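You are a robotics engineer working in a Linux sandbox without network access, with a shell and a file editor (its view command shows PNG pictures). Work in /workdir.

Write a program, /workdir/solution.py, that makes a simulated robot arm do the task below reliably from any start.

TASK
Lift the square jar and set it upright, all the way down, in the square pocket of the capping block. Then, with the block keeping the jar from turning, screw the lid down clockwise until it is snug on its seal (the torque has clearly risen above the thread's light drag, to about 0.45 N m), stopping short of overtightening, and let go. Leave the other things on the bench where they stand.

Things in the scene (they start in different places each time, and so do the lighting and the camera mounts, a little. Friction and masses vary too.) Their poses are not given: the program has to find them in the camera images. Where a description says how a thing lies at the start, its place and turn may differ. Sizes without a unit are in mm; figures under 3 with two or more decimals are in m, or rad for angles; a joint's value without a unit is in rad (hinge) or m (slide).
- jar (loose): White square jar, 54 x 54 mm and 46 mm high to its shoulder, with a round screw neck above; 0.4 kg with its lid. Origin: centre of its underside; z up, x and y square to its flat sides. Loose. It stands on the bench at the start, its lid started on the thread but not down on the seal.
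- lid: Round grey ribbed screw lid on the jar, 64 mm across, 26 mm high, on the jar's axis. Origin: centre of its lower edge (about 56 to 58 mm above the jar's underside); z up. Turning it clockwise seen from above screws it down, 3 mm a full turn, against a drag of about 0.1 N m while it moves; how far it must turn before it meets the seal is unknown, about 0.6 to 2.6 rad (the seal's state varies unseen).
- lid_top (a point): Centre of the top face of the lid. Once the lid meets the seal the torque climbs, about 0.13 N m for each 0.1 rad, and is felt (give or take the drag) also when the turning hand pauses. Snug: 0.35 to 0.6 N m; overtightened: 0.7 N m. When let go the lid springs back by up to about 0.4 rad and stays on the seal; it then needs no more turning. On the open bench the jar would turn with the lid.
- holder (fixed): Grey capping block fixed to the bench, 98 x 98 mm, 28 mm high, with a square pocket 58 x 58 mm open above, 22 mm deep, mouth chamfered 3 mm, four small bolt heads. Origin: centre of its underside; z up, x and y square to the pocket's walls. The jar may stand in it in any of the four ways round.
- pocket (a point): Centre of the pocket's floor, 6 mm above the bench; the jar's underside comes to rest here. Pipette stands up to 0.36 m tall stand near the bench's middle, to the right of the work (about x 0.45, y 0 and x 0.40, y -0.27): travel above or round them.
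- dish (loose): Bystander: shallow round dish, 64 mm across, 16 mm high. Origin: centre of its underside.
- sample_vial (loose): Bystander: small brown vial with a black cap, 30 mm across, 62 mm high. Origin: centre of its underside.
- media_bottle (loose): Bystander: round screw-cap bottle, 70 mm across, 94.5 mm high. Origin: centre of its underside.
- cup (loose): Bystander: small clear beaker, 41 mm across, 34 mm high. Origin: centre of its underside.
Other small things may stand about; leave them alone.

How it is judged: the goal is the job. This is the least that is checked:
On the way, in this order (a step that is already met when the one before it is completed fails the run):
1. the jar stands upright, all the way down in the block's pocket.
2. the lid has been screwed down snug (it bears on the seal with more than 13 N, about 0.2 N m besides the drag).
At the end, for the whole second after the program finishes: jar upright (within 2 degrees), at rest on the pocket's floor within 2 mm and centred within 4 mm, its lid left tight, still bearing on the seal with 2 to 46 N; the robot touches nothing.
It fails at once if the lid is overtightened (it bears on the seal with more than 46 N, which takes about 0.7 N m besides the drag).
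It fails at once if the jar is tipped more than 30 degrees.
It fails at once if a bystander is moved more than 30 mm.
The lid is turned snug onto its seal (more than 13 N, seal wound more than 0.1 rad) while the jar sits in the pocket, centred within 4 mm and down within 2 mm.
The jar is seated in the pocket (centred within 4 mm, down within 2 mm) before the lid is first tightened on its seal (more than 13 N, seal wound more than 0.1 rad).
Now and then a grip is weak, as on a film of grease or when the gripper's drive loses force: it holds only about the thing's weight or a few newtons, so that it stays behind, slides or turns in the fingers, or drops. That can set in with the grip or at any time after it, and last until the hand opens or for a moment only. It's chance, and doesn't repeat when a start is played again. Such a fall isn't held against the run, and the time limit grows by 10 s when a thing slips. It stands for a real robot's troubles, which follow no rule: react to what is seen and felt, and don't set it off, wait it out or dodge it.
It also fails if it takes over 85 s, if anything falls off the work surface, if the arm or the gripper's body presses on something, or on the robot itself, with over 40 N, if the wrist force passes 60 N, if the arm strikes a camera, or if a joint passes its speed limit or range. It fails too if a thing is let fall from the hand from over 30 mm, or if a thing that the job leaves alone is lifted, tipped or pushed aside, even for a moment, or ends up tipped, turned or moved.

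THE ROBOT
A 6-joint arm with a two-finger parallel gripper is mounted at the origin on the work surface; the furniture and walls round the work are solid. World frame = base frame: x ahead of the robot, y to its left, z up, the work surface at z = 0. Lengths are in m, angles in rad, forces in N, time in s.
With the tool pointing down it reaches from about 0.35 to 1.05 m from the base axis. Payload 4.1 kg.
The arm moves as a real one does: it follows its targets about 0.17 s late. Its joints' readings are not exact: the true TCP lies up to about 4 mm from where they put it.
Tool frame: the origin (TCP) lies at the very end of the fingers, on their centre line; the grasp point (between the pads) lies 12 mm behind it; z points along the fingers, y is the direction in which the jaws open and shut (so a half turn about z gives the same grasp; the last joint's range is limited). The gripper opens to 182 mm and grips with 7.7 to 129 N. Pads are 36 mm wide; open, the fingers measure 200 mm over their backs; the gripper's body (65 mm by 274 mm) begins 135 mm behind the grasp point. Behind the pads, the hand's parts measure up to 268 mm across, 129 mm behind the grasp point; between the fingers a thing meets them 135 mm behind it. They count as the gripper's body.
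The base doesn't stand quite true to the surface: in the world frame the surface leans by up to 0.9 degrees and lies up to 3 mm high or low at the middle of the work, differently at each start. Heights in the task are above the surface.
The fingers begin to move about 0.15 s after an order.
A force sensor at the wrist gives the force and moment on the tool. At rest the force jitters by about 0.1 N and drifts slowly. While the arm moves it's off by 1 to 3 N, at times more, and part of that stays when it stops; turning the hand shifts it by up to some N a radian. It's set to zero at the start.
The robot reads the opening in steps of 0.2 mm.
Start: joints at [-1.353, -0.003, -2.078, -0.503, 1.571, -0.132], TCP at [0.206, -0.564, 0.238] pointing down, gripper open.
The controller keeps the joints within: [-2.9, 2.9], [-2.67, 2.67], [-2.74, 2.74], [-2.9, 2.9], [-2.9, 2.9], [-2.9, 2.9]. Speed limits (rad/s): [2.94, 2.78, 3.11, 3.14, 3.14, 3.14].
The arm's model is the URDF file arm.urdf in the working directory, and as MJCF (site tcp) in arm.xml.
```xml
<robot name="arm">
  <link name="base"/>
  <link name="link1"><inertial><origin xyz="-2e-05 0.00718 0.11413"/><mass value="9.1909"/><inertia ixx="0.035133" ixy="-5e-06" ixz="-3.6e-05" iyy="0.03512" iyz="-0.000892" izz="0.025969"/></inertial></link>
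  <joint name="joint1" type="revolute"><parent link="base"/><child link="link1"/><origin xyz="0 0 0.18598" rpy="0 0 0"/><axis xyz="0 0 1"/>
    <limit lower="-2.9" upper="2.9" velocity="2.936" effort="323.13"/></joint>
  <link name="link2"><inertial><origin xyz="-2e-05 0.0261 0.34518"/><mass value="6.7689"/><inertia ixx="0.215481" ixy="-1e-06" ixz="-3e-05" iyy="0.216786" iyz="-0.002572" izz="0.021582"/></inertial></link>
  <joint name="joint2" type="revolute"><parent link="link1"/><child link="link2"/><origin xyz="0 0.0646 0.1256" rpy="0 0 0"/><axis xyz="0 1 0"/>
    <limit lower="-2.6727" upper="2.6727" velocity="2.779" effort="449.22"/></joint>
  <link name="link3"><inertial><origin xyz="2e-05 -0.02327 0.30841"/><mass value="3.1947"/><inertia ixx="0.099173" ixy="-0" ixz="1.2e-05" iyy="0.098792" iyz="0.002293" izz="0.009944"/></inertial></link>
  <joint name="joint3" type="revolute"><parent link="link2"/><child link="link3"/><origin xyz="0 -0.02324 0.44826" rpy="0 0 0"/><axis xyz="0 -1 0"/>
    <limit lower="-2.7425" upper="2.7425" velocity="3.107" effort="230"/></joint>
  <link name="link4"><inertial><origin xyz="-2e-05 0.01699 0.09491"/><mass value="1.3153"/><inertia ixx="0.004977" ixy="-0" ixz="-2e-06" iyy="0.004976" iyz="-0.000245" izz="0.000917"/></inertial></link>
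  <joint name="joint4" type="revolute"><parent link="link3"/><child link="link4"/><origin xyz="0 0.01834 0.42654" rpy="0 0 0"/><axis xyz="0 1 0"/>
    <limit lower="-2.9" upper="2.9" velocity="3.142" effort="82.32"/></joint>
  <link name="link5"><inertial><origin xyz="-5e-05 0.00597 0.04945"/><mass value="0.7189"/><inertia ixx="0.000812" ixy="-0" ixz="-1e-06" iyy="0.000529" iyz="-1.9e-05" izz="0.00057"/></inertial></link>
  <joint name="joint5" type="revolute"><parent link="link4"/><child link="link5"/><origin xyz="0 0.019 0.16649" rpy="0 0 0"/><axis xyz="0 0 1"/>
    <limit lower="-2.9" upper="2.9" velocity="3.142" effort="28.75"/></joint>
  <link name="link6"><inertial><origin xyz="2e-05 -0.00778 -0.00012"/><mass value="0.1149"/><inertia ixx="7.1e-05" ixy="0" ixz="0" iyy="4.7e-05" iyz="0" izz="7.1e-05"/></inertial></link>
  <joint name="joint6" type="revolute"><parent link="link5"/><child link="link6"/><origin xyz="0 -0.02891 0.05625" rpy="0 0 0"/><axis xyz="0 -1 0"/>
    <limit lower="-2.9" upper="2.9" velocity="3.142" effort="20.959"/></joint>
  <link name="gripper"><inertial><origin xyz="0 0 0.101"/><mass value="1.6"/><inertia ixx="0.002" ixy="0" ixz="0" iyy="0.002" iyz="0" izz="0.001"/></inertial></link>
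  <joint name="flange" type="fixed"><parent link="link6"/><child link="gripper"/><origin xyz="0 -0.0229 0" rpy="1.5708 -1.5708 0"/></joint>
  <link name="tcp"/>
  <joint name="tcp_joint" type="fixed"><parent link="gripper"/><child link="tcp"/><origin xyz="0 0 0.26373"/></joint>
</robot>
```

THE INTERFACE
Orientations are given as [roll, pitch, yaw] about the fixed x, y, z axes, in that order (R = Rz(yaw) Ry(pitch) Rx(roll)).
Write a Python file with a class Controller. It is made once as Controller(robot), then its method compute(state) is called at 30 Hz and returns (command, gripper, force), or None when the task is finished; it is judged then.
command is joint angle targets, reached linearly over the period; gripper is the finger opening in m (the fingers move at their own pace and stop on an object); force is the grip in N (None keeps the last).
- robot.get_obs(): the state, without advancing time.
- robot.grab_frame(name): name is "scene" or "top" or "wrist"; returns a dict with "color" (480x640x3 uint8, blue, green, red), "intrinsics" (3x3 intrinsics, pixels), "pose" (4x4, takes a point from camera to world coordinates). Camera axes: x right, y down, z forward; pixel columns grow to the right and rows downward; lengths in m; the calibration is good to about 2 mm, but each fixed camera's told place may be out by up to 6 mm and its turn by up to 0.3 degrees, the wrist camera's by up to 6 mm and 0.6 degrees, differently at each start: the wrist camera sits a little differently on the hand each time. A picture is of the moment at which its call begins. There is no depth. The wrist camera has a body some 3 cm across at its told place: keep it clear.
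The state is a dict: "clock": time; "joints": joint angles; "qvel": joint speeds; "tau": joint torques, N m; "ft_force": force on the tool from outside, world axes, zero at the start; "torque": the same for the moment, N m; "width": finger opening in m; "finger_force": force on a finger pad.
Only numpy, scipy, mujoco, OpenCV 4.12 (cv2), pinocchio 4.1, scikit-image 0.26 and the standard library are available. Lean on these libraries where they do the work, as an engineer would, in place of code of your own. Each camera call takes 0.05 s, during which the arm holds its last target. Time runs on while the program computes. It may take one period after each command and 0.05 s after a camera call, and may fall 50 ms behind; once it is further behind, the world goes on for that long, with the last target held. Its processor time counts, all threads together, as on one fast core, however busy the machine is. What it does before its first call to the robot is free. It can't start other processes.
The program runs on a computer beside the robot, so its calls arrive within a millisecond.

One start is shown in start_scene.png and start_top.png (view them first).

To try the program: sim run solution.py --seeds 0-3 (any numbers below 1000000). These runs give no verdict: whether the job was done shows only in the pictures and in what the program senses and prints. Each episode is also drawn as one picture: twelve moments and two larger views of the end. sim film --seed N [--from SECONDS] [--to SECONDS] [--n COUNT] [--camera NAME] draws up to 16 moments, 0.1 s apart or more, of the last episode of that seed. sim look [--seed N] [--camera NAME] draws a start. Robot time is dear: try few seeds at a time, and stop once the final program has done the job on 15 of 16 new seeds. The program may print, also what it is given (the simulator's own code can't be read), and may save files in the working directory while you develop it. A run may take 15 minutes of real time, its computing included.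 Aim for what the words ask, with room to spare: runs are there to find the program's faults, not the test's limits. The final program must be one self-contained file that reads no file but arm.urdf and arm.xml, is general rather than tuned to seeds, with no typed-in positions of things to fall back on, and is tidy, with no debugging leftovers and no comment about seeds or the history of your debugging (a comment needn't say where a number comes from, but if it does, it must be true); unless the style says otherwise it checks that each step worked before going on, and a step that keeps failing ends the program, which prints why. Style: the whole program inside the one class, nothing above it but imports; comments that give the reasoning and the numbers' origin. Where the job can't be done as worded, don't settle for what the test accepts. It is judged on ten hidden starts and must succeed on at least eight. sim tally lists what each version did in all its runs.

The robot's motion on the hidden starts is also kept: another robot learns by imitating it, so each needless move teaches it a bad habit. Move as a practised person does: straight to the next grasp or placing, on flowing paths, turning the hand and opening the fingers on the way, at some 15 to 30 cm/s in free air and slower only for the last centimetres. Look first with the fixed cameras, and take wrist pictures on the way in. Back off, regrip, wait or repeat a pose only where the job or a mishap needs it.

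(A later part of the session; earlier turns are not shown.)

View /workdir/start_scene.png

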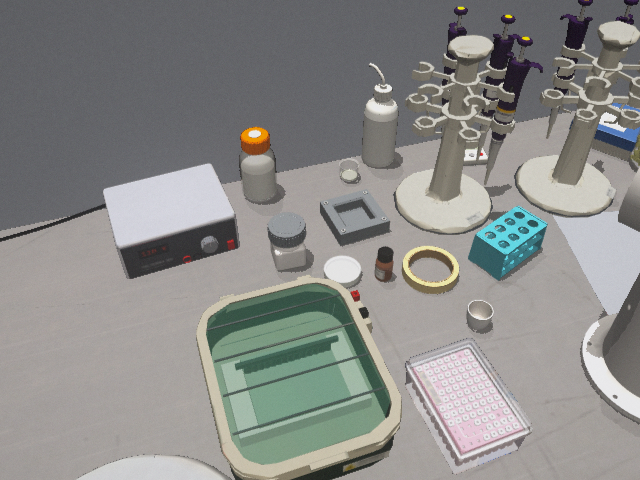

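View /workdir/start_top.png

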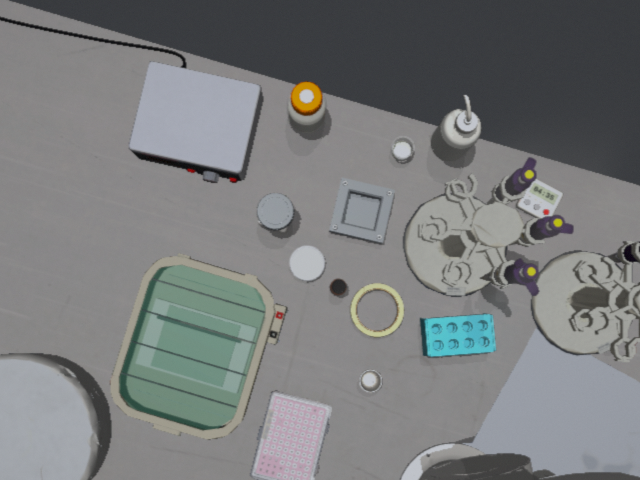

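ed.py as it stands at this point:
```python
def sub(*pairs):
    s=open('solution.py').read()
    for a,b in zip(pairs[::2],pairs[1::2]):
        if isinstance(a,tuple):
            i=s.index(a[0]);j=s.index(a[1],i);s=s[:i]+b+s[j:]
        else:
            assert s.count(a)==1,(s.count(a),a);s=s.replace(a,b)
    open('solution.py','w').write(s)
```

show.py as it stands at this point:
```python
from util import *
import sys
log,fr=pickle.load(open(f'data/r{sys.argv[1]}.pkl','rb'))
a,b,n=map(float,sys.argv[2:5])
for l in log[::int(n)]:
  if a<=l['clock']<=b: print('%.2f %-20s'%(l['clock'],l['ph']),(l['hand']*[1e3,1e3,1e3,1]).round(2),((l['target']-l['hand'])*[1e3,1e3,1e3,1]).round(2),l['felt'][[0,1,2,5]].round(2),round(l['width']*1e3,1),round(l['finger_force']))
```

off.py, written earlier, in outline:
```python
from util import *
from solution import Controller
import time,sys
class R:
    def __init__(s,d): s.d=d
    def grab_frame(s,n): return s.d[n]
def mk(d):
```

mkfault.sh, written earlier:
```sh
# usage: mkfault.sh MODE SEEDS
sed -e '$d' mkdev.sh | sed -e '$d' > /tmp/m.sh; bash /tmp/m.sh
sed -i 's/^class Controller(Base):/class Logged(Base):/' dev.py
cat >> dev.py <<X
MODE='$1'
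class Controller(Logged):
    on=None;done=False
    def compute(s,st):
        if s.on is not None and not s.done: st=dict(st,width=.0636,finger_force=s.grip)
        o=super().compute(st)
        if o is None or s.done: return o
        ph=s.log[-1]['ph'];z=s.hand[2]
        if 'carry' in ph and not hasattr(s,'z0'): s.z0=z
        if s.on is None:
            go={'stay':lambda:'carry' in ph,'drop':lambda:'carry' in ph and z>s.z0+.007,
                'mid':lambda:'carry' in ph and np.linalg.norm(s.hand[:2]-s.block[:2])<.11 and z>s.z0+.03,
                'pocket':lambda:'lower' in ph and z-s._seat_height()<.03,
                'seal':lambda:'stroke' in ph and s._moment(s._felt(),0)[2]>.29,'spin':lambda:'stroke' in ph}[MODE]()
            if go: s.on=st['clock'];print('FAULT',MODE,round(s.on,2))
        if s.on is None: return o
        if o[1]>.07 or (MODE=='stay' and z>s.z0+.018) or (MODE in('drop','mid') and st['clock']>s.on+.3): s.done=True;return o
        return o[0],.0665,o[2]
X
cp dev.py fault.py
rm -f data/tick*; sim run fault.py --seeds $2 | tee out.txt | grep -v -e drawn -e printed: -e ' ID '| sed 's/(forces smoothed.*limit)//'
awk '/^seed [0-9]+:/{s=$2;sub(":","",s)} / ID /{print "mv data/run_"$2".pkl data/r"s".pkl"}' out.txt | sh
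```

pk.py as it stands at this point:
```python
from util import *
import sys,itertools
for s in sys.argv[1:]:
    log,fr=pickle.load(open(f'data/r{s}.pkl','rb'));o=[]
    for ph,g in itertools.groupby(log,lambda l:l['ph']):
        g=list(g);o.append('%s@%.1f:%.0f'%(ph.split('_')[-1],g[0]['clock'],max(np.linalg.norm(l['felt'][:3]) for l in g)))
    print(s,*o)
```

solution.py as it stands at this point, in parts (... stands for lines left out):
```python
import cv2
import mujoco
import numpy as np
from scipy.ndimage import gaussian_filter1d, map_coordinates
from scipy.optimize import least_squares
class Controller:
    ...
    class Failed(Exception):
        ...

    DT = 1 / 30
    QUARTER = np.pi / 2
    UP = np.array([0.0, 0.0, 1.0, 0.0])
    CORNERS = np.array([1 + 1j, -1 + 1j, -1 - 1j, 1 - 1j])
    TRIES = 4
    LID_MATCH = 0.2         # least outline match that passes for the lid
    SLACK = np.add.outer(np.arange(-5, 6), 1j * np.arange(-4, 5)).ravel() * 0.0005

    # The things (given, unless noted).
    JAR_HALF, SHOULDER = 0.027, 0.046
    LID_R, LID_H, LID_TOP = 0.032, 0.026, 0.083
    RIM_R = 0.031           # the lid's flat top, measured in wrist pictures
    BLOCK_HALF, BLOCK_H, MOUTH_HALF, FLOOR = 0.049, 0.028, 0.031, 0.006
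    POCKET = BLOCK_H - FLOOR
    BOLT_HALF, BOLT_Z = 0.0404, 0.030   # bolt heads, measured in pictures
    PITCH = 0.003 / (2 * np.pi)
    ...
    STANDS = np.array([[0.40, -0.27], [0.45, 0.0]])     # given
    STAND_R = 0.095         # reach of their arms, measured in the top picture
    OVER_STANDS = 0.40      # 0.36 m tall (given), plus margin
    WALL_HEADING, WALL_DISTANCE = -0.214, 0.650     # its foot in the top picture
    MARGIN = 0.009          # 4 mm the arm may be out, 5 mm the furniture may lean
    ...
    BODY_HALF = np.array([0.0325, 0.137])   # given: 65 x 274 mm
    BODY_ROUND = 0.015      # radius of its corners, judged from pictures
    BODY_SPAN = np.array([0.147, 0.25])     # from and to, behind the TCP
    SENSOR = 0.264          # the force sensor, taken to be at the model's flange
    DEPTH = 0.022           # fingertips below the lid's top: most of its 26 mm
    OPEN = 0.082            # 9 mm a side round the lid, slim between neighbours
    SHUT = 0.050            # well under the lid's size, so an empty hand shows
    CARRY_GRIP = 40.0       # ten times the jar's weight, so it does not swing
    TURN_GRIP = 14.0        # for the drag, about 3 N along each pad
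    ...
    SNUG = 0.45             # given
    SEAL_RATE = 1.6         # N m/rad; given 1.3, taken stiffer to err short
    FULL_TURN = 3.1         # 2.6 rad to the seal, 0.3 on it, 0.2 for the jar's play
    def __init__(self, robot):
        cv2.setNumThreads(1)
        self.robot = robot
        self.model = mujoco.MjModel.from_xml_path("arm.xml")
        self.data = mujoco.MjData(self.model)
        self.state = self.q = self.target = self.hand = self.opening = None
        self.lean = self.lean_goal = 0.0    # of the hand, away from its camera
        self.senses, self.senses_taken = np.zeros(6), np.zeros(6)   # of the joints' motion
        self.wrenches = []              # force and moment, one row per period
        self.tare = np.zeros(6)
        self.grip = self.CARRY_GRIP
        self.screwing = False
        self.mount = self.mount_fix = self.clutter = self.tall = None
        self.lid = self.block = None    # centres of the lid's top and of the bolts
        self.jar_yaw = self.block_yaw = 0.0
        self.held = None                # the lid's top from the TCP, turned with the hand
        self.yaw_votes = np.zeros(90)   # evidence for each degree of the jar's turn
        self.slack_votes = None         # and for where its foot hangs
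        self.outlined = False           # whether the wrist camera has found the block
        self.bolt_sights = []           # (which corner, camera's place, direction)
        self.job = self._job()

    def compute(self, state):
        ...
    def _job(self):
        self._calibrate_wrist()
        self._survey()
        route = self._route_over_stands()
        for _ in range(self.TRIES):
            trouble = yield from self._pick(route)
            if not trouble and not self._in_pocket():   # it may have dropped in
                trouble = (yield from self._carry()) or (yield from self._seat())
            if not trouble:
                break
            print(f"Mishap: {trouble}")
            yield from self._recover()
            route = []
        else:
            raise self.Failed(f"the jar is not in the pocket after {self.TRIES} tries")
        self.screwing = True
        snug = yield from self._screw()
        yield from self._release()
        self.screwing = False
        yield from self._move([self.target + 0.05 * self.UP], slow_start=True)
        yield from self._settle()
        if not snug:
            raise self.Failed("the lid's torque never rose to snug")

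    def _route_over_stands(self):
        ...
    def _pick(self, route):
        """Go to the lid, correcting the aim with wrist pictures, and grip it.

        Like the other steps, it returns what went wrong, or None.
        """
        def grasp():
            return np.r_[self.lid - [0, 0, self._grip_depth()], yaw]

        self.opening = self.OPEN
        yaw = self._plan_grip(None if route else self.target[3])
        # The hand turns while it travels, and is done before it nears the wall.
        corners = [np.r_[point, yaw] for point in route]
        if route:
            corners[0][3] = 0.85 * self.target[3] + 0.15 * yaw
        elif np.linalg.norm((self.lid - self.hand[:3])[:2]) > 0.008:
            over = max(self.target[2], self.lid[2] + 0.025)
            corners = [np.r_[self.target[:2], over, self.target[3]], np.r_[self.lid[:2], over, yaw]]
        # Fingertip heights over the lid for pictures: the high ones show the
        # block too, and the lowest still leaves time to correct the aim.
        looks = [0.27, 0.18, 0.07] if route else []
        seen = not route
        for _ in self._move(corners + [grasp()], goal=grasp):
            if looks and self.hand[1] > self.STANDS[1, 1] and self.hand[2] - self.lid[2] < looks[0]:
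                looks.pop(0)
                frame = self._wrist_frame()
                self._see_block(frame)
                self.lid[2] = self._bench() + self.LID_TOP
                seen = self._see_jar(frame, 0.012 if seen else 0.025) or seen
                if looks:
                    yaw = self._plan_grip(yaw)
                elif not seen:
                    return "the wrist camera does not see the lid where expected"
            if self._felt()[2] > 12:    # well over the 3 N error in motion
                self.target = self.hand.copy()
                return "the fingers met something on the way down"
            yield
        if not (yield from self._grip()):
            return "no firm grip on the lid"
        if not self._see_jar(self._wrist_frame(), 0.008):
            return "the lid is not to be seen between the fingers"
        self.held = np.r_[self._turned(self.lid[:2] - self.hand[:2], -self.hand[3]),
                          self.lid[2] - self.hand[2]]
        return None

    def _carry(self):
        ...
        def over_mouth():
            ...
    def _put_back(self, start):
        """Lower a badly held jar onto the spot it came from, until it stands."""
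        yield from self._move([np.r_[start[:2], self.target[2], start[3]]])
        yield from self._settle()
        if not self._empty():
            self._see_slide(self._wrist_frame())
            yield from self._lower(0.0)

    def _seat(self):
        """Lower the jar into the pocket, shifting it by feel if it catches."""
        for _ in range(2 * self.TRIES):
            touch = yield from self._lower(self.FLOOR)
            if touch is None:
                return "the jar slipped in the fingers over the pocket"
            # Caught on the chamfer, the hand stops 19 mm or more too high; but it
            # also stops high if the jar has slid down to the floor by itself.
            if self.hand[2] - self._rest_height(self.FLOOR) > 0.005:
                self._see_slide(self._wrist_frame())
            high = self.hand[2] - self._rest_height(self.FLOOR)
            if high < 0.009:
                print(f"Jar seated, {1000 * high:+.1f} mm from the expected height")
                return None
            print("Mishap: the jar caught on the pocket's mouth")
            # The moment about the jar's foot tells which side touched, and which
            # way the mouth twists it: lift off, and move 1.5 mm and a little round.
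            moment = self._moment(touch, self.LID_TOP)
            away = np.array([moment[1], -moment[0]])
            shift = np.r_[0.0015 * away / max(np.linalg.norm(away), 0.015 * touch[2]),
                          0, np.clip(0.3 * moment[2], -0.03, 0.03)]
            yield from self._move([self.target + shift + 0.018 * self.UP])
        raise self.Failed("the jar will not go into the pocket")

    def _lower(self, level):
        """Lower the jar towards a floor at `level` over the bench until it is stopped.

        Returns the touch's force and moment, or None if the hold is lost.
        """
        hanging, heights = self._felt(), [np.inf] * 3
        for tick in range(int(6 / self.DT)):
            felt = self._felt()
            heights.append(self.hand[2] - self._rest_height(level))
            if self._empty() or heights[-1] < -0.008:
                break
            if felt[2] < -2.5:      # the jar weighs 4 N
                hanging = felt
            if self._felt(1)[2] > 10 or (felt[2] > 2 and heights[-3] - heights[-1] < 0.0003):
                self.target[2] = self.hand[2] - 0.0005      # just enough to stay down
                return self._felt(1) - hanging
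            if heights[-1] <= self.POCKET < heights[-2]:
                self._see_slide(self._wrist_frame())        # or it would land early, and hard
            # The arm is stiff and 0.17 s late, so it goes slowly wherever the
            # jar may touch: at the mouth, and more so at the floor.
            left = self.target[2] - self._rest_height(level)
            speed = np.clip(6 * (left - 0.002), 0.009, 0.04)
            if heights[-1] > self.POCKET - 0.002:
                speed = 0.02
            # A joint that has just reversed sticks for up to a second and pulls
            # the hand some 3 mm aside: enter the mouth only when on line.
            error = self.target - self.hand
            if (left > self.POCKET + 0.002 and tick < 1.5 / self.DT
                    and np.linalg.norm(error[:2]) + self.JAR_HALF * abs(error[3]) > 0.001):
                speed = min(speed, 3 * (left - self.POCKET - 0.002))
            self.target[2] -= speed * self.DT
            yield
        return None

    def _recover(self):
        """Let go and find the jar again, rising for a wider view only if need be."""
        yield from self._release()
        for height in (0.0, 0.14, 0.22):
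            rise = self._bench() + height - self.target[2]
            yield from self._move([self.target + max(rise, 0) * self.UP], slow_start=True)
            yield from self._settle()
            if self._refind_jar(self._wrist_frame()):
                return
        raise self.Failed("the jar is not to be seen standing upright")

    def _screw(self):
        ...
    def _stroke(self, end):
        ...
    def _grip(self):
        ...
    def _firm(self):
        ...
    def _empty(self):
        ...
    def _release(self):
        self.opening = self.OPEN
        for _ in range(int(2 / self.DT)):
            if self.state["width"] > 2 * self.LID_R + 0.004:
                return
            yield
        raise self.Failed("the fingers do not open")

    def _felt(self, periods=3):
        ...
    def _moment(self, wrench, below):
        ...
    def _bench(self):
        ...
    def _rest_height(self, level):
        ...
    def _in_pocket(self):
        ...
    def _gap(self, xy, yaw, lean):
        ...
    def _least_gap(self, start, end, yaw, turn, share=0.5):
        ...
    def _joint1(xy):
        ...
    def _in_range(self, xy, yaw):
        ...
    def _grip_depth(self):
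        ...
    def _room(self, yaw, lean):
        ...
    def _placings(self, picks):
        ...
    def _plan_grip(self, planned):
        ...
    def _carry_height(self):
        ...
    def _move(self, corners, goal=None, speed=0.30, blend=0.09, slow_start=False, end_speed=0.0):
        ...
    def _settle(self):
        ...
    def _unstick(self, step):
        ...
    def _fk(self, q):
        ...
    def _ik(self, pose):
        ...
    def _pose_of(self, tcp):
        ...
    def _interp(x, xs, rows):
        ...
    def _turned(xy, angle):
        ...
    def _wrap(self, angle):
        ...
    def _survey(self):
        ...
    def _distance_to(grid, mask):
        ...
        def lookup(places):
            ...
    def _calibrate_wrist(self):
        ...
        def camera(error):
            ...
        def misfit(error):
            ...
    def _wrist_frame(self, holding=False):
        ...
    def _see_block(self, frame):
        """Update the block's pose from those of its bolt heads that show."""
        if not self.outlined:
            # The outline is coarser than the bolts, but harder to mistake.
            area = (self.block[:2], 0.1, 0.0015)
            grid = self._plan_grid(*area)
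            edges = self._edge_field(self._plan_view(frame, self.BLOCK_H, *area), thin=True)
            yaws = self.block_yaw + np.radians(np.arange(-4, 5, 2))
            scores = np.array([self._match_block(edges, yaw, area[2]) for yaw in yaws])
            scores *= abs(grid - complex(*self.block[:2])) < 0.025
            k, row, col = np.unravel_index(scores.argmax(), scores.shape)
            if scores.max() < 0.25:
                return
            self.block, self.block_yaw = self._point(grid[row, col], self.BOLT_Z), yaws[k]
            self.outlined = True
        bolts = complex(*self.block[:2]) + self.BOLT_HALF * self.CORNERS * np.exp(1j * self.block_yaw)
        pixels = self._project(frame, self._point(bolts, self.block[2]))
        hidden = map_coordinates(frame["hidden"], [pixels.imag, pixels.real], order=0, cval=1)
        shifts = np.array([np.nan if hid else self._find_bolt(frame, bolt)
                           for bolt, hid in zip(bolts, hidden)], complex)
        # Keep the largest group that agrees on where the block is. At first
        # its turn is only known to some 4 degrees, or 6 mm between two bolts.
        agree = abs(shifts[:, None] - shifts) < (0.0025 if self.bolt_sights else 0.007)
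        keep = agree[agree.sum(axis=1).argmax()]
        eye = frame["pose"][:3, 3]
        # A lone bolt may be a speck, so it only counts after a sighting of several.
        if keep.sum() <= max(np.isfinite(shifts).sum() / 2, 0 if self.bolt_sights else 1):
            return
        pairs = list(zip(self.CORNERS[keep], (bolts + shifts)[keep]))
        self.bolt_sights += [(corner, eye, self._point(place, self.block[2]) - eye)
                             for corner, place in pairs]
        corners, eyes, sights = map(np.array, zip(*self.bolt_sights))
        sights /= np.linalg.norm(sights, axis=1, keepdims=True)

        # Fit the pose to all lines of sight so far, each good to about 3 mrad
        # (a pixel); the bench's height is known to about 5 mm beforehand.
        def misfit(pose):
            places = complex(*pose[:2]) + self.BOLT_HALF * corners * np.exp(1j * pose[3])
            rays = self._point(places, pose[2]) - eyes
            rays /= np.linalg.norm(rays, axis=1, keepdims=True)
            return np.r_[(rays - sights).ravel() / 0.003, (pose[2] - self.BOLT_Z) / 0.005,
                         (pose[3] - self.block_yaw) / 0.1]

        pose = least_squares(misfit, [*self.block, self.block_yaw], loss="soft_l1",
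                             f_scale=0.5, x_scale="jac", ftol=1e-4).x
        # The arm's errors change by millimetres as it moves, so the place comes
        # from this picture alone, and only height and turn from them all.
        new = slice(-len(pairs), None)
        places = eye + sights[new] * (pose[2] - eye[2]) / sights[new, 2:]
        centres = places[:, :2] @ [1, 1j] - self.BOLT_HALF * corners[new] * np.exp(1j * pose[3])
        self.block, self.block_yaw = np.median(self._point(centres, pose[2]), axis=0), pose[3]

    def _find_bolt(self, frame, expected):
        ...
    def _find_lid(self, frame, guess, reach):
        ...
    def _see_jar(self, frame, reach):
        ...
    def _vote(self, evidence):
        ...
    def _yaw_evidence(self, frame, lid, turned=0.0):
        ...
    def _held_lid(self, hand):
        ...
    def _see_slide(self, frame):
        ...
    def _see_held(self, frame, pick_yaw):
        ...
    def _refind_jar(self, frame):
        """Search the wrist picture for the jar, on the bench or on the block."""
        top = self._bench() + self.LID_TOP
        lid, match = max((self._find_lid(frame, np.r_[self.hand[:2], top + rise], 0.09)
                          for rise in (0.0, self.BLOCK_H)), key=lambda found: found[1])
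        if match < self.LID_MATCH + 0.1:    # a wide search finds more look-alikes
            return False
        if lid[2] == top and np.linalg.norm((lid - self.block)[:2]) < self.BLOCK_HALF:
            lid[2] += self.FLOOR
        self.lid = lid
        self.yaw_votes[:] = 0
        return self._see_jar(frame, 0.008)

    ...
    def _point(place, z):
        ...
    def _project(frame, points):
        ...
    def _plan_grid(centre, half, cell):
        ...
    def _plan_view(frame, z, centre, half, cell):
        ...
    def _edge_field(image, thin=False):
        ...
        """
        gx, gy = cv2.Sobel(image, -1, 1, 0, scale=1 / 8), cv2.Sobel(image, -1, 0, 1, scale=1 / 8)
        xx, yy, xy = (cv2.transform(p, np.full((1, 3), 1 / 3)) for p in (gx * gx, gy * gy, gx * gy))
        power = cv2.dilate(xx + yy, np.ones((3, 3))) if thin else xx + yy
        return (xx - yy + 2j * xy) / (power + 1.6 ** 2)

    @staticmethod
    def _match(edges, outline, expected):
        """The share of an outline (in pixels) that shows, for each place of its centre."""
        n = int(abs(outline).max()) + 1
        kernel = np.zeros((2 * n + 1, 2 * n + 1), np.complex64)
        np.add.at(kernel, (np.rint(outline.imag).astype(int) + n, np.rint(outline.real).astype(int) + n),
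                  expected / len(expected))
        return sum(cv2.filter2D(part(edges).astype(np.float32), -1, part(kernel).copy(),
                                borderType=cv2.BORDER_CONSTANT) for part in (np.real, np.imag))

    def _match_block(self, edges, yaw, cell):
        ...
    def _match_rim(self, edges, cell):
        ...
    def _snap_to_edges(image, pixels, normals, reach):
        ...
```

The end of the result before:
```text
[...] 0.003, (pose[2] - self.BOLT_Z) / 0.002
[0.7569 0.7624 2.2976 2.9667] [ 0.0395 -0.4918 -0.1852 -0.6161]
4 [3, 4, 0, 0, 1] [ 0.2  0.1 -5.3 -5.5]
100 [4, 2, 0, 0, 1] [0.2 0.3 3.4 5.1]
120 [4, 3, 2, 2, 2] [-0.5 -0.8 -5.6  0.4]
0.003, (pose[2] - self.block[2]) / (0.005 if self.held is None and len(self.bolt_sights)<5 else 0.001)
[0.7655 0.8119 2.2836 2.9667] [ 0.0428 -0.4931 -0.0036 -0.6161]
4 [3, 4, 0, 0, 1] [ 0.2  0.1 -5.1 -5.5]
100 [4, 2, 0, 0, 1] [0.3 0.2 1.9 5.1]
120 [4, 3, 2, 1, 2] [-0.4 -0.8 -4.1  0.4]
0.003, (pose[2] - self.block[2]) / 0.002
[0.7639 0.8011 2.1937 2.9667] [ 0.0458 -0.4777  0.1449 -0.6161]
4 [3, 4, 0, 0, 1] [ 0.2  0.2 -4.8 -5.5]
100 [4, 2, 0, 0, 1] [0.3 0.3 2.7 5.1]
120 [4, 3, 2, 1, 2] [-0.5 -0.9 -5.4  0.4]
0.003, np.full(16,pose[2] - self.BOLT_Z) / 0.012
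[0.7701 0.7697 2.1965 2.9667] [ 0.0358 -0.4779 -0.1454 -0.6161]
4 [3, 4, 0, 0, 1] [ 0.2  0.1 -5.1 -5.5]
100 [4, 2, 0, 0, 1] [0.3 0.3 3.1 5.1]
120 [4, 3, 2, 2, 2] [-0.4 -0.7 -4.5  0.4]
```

```bash
cd /workdir && python3 - <<'E'
from ed import sub
sub(('        hanging, heights = self._felt()','            # A joint that has just reversed sticks'),
'''        hanging, heights, borne = self._felt(), [np.inf] * 3, True
        for tick in range(int(8 / self.DT)):
            felt, latest = self._felt(), self._felt(1)
            heights.append(self.hand[2] - self._rest_height(level))
            lost = self._empty() or heights[-1] < -0.008
            if lost or latest[2] > 10 or (felt[2] > 2 and heights[-3] - heights[-1] < 0.0003):
                self.target[2] = self.hand[2] + (0.002 if lost else -0.0005)
                return None if lost else latest - hanging
            # The jar weighs 4 N. When that leaves the hand it has landed or
            # dropped: give up the target's lead, which would turn into force.
            if latest[2] > -1 and borne:
                borne = False
                self.target[2] = max(self.target[2], self.hand[2] - 0.0015)
            elif max(felt[2], latest[2]) < -2.5:
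                hanging, borne = felt, True
            if heights[-1] <= self.POCKET < heights[-2]:
                self._see_slide(self._wrist_frame())    # a jar that has slid lands early
            # The arm is stiff and 0.17 s late, so it goes slowly wherever the jar
            # may touch: at the mouth, and more so at the floor. Past the mouth
            # it grips half as hard, so that the pads would give in a knock.
            inside = heights[-1] < self.POCKET - 0.003
            self.grip = self.CARRY_GRIP / 2 if inside else self.CARRY_GRIP
            left = self.target[2] - self._rest_height(level)
            speed = np.clip(6 * (left - 0.002) * borne, 0.009, 0.035 if inside else 0.02)
''',
'''        self.opening = self.OPEN
        yaw = self._plan_grip''','''        self.opening, self.grip = self.OPEN, self.CARRY_GRIP
        yaw = self._plan_grip''',
'if high < 0.009:','if high < 0.011:',
'''            # Caught on the chamfer, the hand stops 19 mm or more too high; but it
            # also stops high if the jar has slid down to the floor by itself.
''','''            # The floor's height is known to about 6 mm. With the jar caught on the
            # chamfer the hand stops 19 mm too high; so it may if the jar has slid.
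''',
"(pose[2] - self.BOLT_Z) / 0.005","(pose[2] - self.block[2]) / 0.002",
"the bench's height is known to about 5 mm beforehand.","height and turn should stay near their last estimates.",
"def _match(edges, outline, expected):\n        \"\"\"The share of an outline (in pixels) that shows, for each place of its centre.\"\"\"",
"def _match(edges, outline, expected):\n        \"\"\"The share of an outline (in pixels) with its `expected` edges, for each centre.\"\"\"")
E
bash mkfault.sh pocket 124; bash mkfault.sh late 125; bash mkfault.sh slide2 127; bash mkfault.sh mid 128; bash mkfault.sh spin 129; python3 pk.py 124 125 127 128 129
```

```text
seed 124: ran (14.57 s, 0.13 s of it while the program computed)
  peaks : {'wrist_N': 12.2, 'joint_speed': 0.35}
    FAULT pocket 7.97
    Mishap: the jar slipped in the fingers over the pocket
    Lid snug at 0.45 N m after 1.93 rad
1 run
seed 125: ran (17.15 s, 0.08 s of it while the program computed)
  peaks : {'wrist_N': 34.77, 'joint_speed': 0.62}
    FAULT late 9.23
    Jar seated, -4.2 mm from the expected height
    Lid snug at 0.45 N m after 2.39 rad
1 run
seed 127: ran (17.43 s, 0.22 s of it while the program computed)
  peaks : {'wrist_N': 17.42, 'joint_speed': 0.62}
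    FAULT slide2 7.05
    Jar seated, +1.2 mm from the expected height
    Lid snug at 0.46 N m after 2.77 rad
1 run
seed 128: ran (10.92 s, 0.18 s of it while the program computed)
  peaks : {'wrist_N': 5.53, 'joint_speed': 0.28}
    FAULT mid 6.75
    Mishap: the jar slipped out of the fingers
    Giving up: the jar is not to be seen standing upright
1 run
seed 129: ran (21.06 s, 0.14 s of it while the program computed)
  peaks : {'wrist_N': 15.5, 'joint_speed': 0.63}
    Jar seated, -0.5 mm from the expected height
    FAULT spin 9.79
    Lid snug at 0.46 N m after 4.76 rad
1 run
124 pick@0.0:3 grip@5.4:2 carry@5.8:6 lower@7.8:4 release@8.4:5 settle@8.7:1 pick@8.9:1 grip@9.6:1 stroke@9.9:12 release@12.2:12 move@12.4:5 settle@13.1:2 @13.3:2
125 pick@0.0:3 grip@6.1:1 carry@6.4:6 lower@8.6:5 stroke@9.6:35 release@11.8:15 move@12.1:5 grip@13.4:5 stroke@13.8:18 release@14.8:18 move@15.0:6 settle@15.7:1 @15.8:1
127 pick@0.0:3 grip@5.9:2 carry@6.2:5 lower@8.2:4 stroke@9.9:16 release@11.7:6 move@11.9:3 grip@13.1:1 stroke@13.4:18 release@15.1:18 move@15.3:6 settle@15.9:2 @16.1:1
128 pick@0.0:3 grip@5.5:3 carry@5.9:6 release@7.3:1 settle@7.5:0 move@7.7:1 settle@8.3:1 move@8.5:2 settle@9.4:1 @9.6:1
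129 pick@0.0:4 grip@5.5:2 carry@5.9:7 lower@7.8:5 stroke@9.8:15 release@12.9:2 move@13.1:2 grip@13.8:4 stroke@14.2:7 release@15.1:8 move@15.3:3 grip@16.7:2 stroke@17.1:9 release@18.7:6 move@18.9:2 settle@19.6:2 @19.8:1
```

```bash
cd /workdir && sim film --seed 128 --from 6.7 --to 8.9 --n 12 --camera wrist; cp $(ls -t pics/part* | head -1) a.png; python3 show.py 128 6.6 7.7 3; python3 - <<'E'
import cv2,glob,os,numpy as np
o=[]
for s in(120,121,123,124,125,126,127,129):
    f=max(glob.glob(f'/workdir/pics/film_*_{s}.png'),key=os.path.getmtime);o.append(cv2.imread(f)[775:1025,120:480])
cv2.imwrite('/workdir/b.png',np.vstack([np.hstack(o[:4]),np.hstack(o[4:])]))
E
```

View /workdir/a.png

View /workdir/b.png

```text
picture: /workdir/pics/part_6_128.png
6.68 _carry               [483.25 171.66 105.52   1.12] [ 5.6  37.67  4.67  0.12] [-0.62 -2.29 -3.65 -0.  ] 63.5 40
6.78 _carry               [486.89 189.75 110.4    1.18] [ 4.54 40.42 -0.2   0.13] [-0.36 -1.1  -3.34 -0.  ] 63.6 40
6.88 _carry               [489.57 210.68 111.63   1.25] [ 3.91 35.98 -1.44  0.12] [-0.14 -0.53 -4.14 -0.01] 63.6 40
6.98 _carry               [491.94 230.45 111.87   1.31] [ 3.14 29.08 -1.67  0.1 ] [-0.65  0.37 -0.73 -0.01] 63.6 40
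7.13 _carry               [494.38 251.88 111.48   1.38] [ 1.51 17.7  -1.25  0.06] [ 0.36  0.29 -0.23 -0.01] 66.4 0
7.23 _carry               [495.   261.05 110.7    1.42] [ 1.38 16.37 -0.91  0.05] [ 0.36 -0.84 -0.17 -0.01] 61.2 0
7.33 _recover_release     [495.93 269.95 110.4    1.45] [ 0.59  9.65 -0.91  0.03] [ 0.15 -0.91  0.17 -0.01] 51.3 0
7.43 _recover_release     [496.69 276.83 110.02   1.47] [-0.17  2.78 -0.54  0.01] [ 0.52 -0.11  0.36 -0.01] 51.1 0
7.53 _recover_settle      [496.65 279.27 109.56   1.47] [-0.13  0.33 -0.07  0.  ] [ 0.36  0.19  0.15 -0.01] 69.5 0
7.63 _recover_settle      [496.59 279.55 109.51   1.48] [-0.07  0.05 -0.03  0.  ] [ 0.19 -0.37  0.04 -0.01] 80.4 0
```

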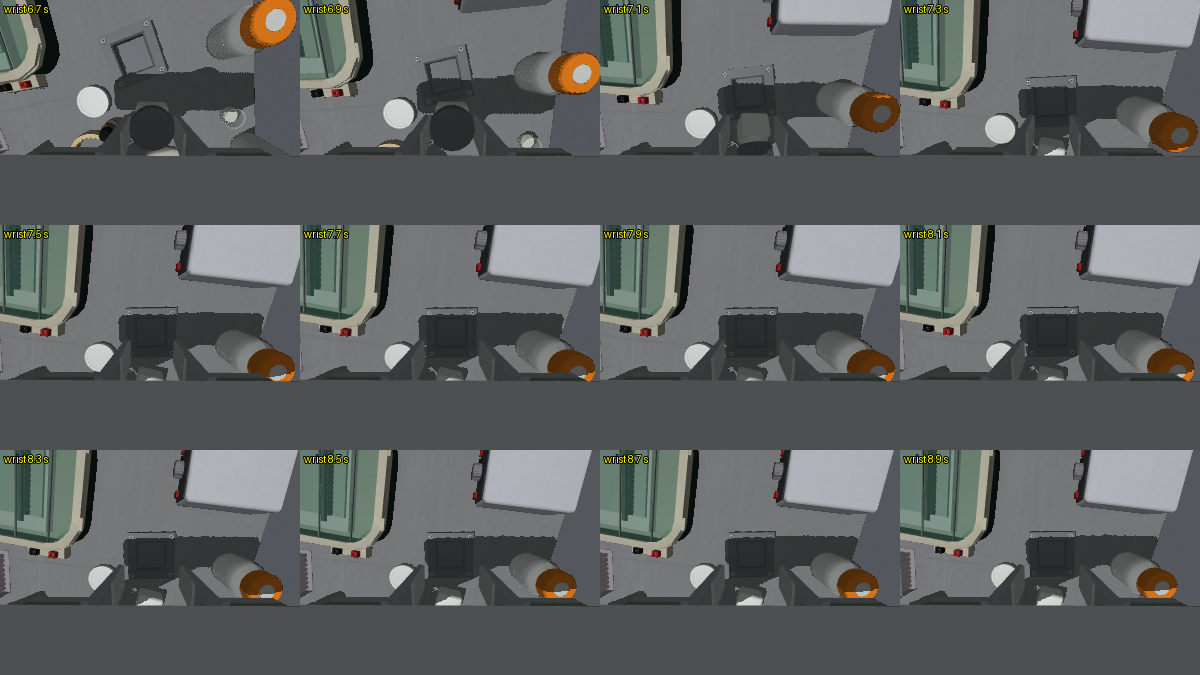

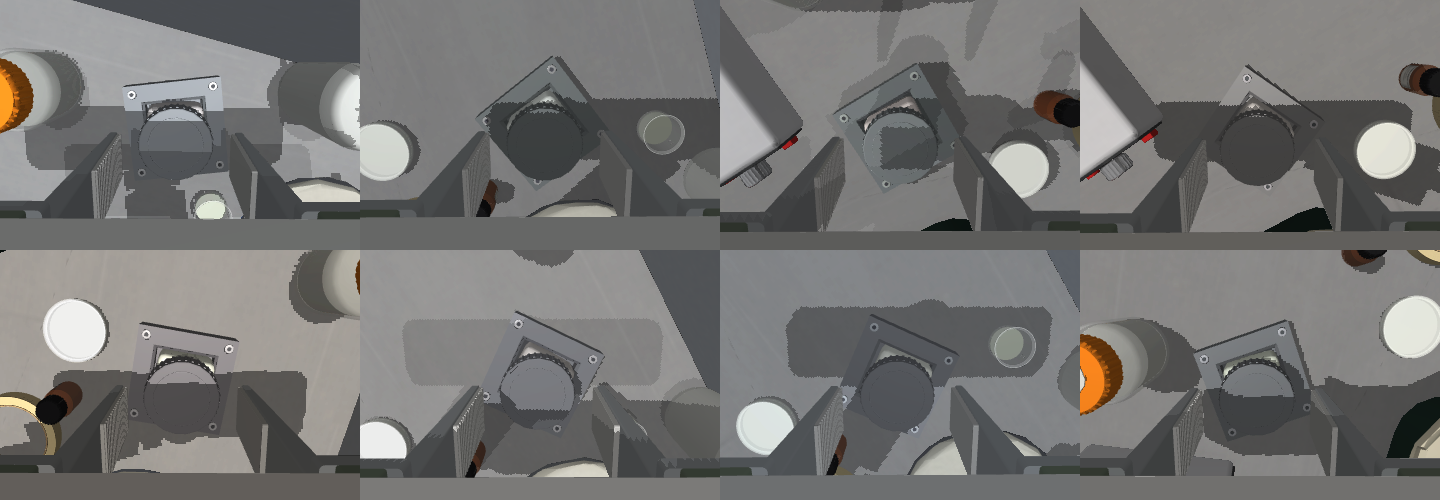

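```bash
cd /workdir && python3 - <<'E'
from ed import sub
sub(('        """Let go and find the jar again','            yield from self._settle()\n            if self._refind'),
'''        """Let go and find the jar again, moving for a better view only if need be."""
        yield from self._release()
        # The hand hides what lies behind it, so go back along the way while rising.
        for height, share in ((0.0, 0.0), (0.16, 0.5), (0.22, 1.0)):
            back = self.target[:2] + share * (self.lid[:2] - self.target[:2])
            if self._least_gap(self.target[:2], back, self.target[3], 0.0) < 0:
                back = self.target[:2]
            up = self.target + max(self._bench() + height - self.target[2], 0) * self.UP
            yield from self._move([up, np.r_[back, up[2:]]], blend=0.03, slow_start=True)
''',
'''        if match < self.LID_MATCH + 0.1:    # a wide search finds more look-alikes
            return False
''','''        # A wide search finds more look-alikes, the bottle's orange cap among them.
        colour = self._plan_view(frame, lid[2], lid[:2], 0.02, 0.004).mean(axis=(0, 1))
        if match < self.LID_MATCH + 0.1 or np.ptp(colour) > 0.4 * colour.mean():
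            return False
''',
'''    SLACK = np.add''','''    # Offsets (x + iy) tried for the jar's body under its lid, in steps of 0.5 mm.
    SLACK = np.add''',
'''        self.senses, self.senses_taken = np.zeros(6), np.zeros(6)   # of the joints' motion
''','''        self.senses = np.zeros(6)       # which way each joint last moved
        self.senses_taken = np.zeros(6)     # the same, as far as its servo has caught up
''')
E
sim run solution.py --seeds 200-207 | grep -v -e drawn -e printed:
```

```text
seed 200: ran (16.48 s, 0.27 s of it while the program computed)
  peaks (forces smoothed over 0.04 s; joint_speed as a share of its limit): {'wrist_N': 29.77, 'joint_speed': 0.6}
    Jar seated, -0.2 mm from the expected height
    Lid snug at 0.45 N m after 1.86 rad
seed 201: ran (18.51 s, 0.09 s of it while the program computed)
  peaks (forces smoothed over 0.04 s; joint_speed as a share of its limit): {'wrist_N': 27.28, 'joint_speed': 0.62}
    Jar seated, -1.8 mm from the expected height
    Lid snug at 0.45 N m after 1.81 rad
seed 202: ran (16.39 s, 0.17 s of it while the program computed)
  peaks (forces smoothed over 0.04 s; joint_speed as a share of its limit): {'wrist_N': 14.25, 'joint_speed': 0.63}
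    Jar seated, -0.0 mm from the expected height
    Lid snug at 0.47 N m after 1.51 rad
seed 203: ran (14.69 s, 0.17 s of it while the program computed)
  peaks (forces smoothed over 0.04 s; joint_speed as a share of its limit): {'wrist_N': 23.59, 'joint_speed': 0.44}
    Jar seated, -0.7 mm from the expected height
    Lid snug at 0.46 N m after 1.31 rad
seed 204: ran (16.52 s, 0.17 s of it while the program computed)
  peaks (forces smoothed over 0.04 s; joint_speed as a share of its limit): {'wrist_N': 28.02, 'joint_speed': 0.62}
    Jar seated, -1.9 mm from the expected height
    Lid snug at 0.45 N m after 1.69 rad
seed 205: ran (17.34 s, 0.29 s of it while the program computed)
  peaks (forces smoothed over 0.04 s; joint_speed as a share of its limit): {'wrist_N': 35.45, 'joint_speed': 0.62}
    Jar seated, -0.7 mm from the expected height
    Lid snug at 0.45 N m after 2.08 rad
seed 206: ran (14.44 s, 0.12 s of it while the program computed)
  peaks (forces smoothed over 0.04 s; joint_speed as a share of its limit): {'wrist_N': 14.56, 'joint_speed': 0.34}
    Jar seated, +1.1 mm from the expected height
    Lid snug at 0.46 N m after 2.07 rad
seed 207: ran (14.62 s, 0.13 s of it while the program computed)
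  peaks (forces smoothed over 0.04 s; joint_speed as a share of its limit): {'wrist_N': 12.3, 'joint_speed': 0.33}
    Jar seated, -2.5 mm from the expected height
    Lid snug at 0.45 N m after 1.59 rad
8 run
```

```bash
cd /workdir && sim run solution.py --seeds 208-215 | grep -v -e drawn -e printed: | sed 's/(forces smoothed.*limit)//'; python3 - <<'E'
import cv2,glob,os,numpy as np
o=[]
for s in range(200,216):
    f=max(glob.glob(f'/workdir/pics/film_*_{s}.png'),key=os.path.getmtime);o.append(cv2.imread(f)[775:1025,120:480])
cv2.imwrite('/workdir/b.png',np.vstack([np.hstack(o[k:k+4]) for k in range(0,16,4)]))
E
sim tally | tail -18
```

View /workdir/b.png

```text
seed 208: ran (16.99 s, 0.11 s of it while the program computed)
  peaks : {'wrist_N': 19.66, 'joint_speed': 0.61}
    Jar seated, -0.5 mm from the expected height
    Lid snug at 0.45 N m after 2.38 rad
seed 209: ran (14.82 s, 0.14 s of it while the program computed)
  peaks : {'wrist_N': 12.33, 'joint_speed': 0.35}
    Jar seated, -0.4 mm from the expected height
    Lid snug at 0.45 N m after 2.56 rad
seed 210: ran (14.07 s, 0.16 s of it while the program computed)
  peaks : {'wrist_N': 12.72, 'joint_speed': 0.34}
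    Jar seated, +1.5 mm from the expected height
    Lid snug at 0.45 N m after 1.63 rad
seed 211: ran (17.03 s, 0.18 s of it while the program computed)
  peaks : {'wrist_N': 14.22, 'joint_speed': 0.61}
    Jar seated, -0.5 mm from the expected height
    Lid snug at 0.45 N m after 2.14 rad
seed 212: ran (16.78 s, 0.13 s of it while the program computed)
  peaks : {'wrist_N': 45.51, 'joint_speed': 0.31}
    Jar seated, +0.7 mm from the expected height
    Mishap: the jar is wedging in the pocket
    Mishap: the fingers slid round the lid
    Lid snug at 0.45 N m after 1.90 rad
seed 213: ran (18.58 s, 0.27 s of it while the program computed)
  peaks : {'wrist_N': 16.97, 'joint_speed': 0.35}
    Mishap: the jar caught on the pocket's mouth
    Mishap: the jar caught on the pocket's mouth
    Jar seated, -2.8 mm from the expected height
    Lid snug at 0.45 N m after 2.92 rad
seed 214: ran (18.47 s, 0.18 s of it while the program computed)
  peaks : {'wrist_N': 38.03, 'joint_speed': 0.62}
    Jar seated, -2.9 mm from the expected height
    Lid snug at 0.46 N m after 2.16 rad
seed 215: ran (16.87 s, 0.22 s of it while the program computed)
  peaks : {'wrist_N': 15.34, 'joint_speed': 0.61}
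    Jar seated, -0.1 mm from the expected height
    Lid snug at 0.46 N m after 1.91 rad
8 run
versions 1-13: 86 runs
version 14, fault.py: 1 runs, on seeds 122; peak wrist force 42 N, highest fall 0 mm, largest shift of a thing to be left alone 0 mm
version 15, fault.py: 1 runs, on seeds 123; peak wrist force 14 N, highest fall 0 mm, largest shift of a thing to be left alone 0 mm
version 16, fault.py: 1 runs, on seeds 120; peak wrist force 14 N, highest fall 0 mm, largest shift of a thing to be left alone 0 mm
version 17, fault.py: 1 runs, on seeds 124; peak wrist force 61 N, highest fall 10 mm, largest shift of a thing to be left alone 0 mm
version 18, fault.py: 1 runs, on seeds 125; peak wrist force 52 N, highest fall 5 mm, largest shift of a thing to be left alone 0 mm
version 19, fault.py: 1 runs, on seeds 126; peak wrist force 12 N, highest fall 2 mm, largest shift of a thing to be left alone 0 mm
version 20, fault.py: 1 runs, on seeds 124; peak wrist force 12 N, highest fall 12 mm, largest shift of a thing to be left alone 0 mm
version 21, fault.py: 1 runs, on seeds 125; peak wrist force 35 N, highest fall 11 mm, largest shift of a thing to be left alone 0 mm
version 22, fault.py: 1 runs, on seeds 127; peak wrist force 17 N, highest fall 4 mm, largest shift of a thing to be left alone 0 mm
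version 23, fault.py: 1 runs, on seeds 128; peak wrist force 6 N, highest fall 14 mm, largest shift of a thing to be left alone 0 mm
version 24, fault.py: 1 runs, on seeds 129; peak wrist force 16 N, highest fall 0 mm, largest shift of a thing to be left alone 0 mm
version 25, solution.py as it stands: 16 runs, on seeds 200-215; peak wrist force 46 N, highest fall 0 mm, largest shift of a thing to be left alone 0 mm
```

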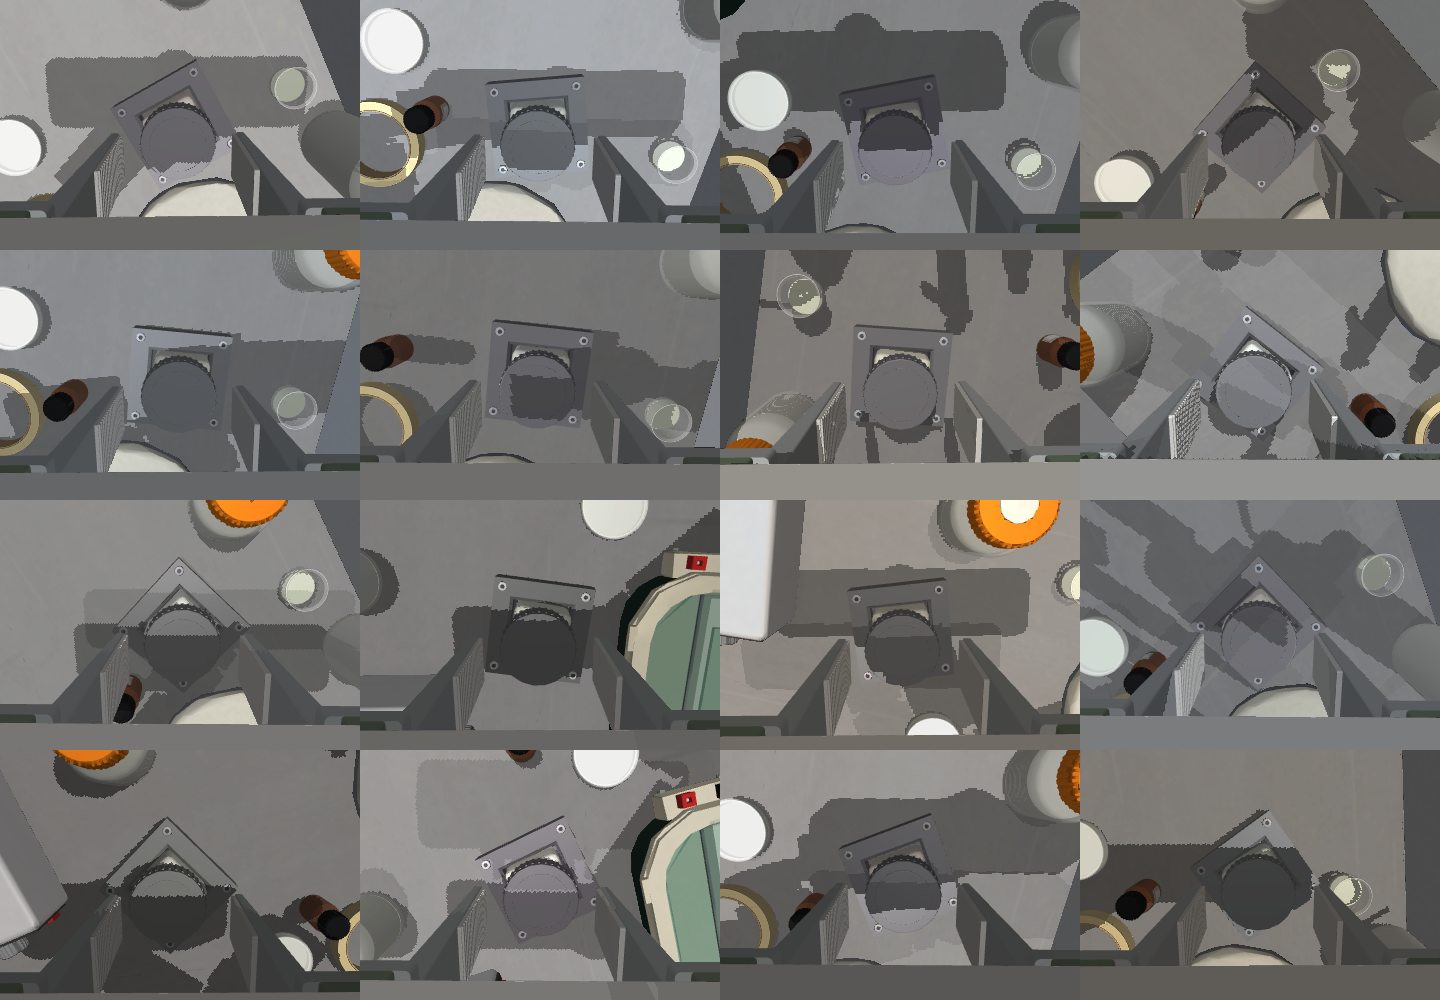

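```bash
cd /workdir && python3 - <<'E'
from off import *
for s in (128,121):
    log,fr=pickle.load(open(f'data/r{s}.pkl','rb'));c=mk(dict({f['name']:f for f in fr[:3]},st=fr[0]['st']))
    f=next(f for f in fr if 'recover' in log[f['k']-1]['ph'] and f['k']);l=log[f['k']-1]
    c.robot.d['wrist']=f;c.target=l['target'].copy();c.lid=l['lid'];c.block=l['block'];c.q=np.array(l['joints']);c.job=c._recover();st=dict(f['st']);n=0;v=0
    while (o:=c.compute(st)) is not None: v=max(v,abs(o[0]-st['joints']).max()*30);st['joints']=o[0];n+=1
    print(s,n,round(v,2),c.target,c.lid)
E
python3 - <<'E'
import re
s=open('/workdir/solution.py').read()
names=set(re.findall(r'def (_\w+)',s))|set(re.findall(r'\b([A-Z][A-Z_]+)\b(?=[, A-Z_]* = )',s))
print([n for n in names if len(re.findall(r'\b'+n+r'\b',s))<2],max(map(len,s.splitlines())),re.findall(r'(?i)seed|debug|pickle|open\(',s))
E
sim tally | tail -1
```

```text
Giving up: the jar is not to be seen standing upright
128 75 0.62 [0.4828 0.1581 0.221  1.4775] [0.4828 0.1581 0.0837]
121 6 0.19 [0.5048 0.277  0.1158 1.5758] [0.5029 0.3271 0.0832]
['__init__'] 108 []
version 25, solution.py as it stands: 16 runs, on seeds 200-215; peak wrist force 46 N, highest fall 0 mm, largest shift of a thing to be left alone 0 mm
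```

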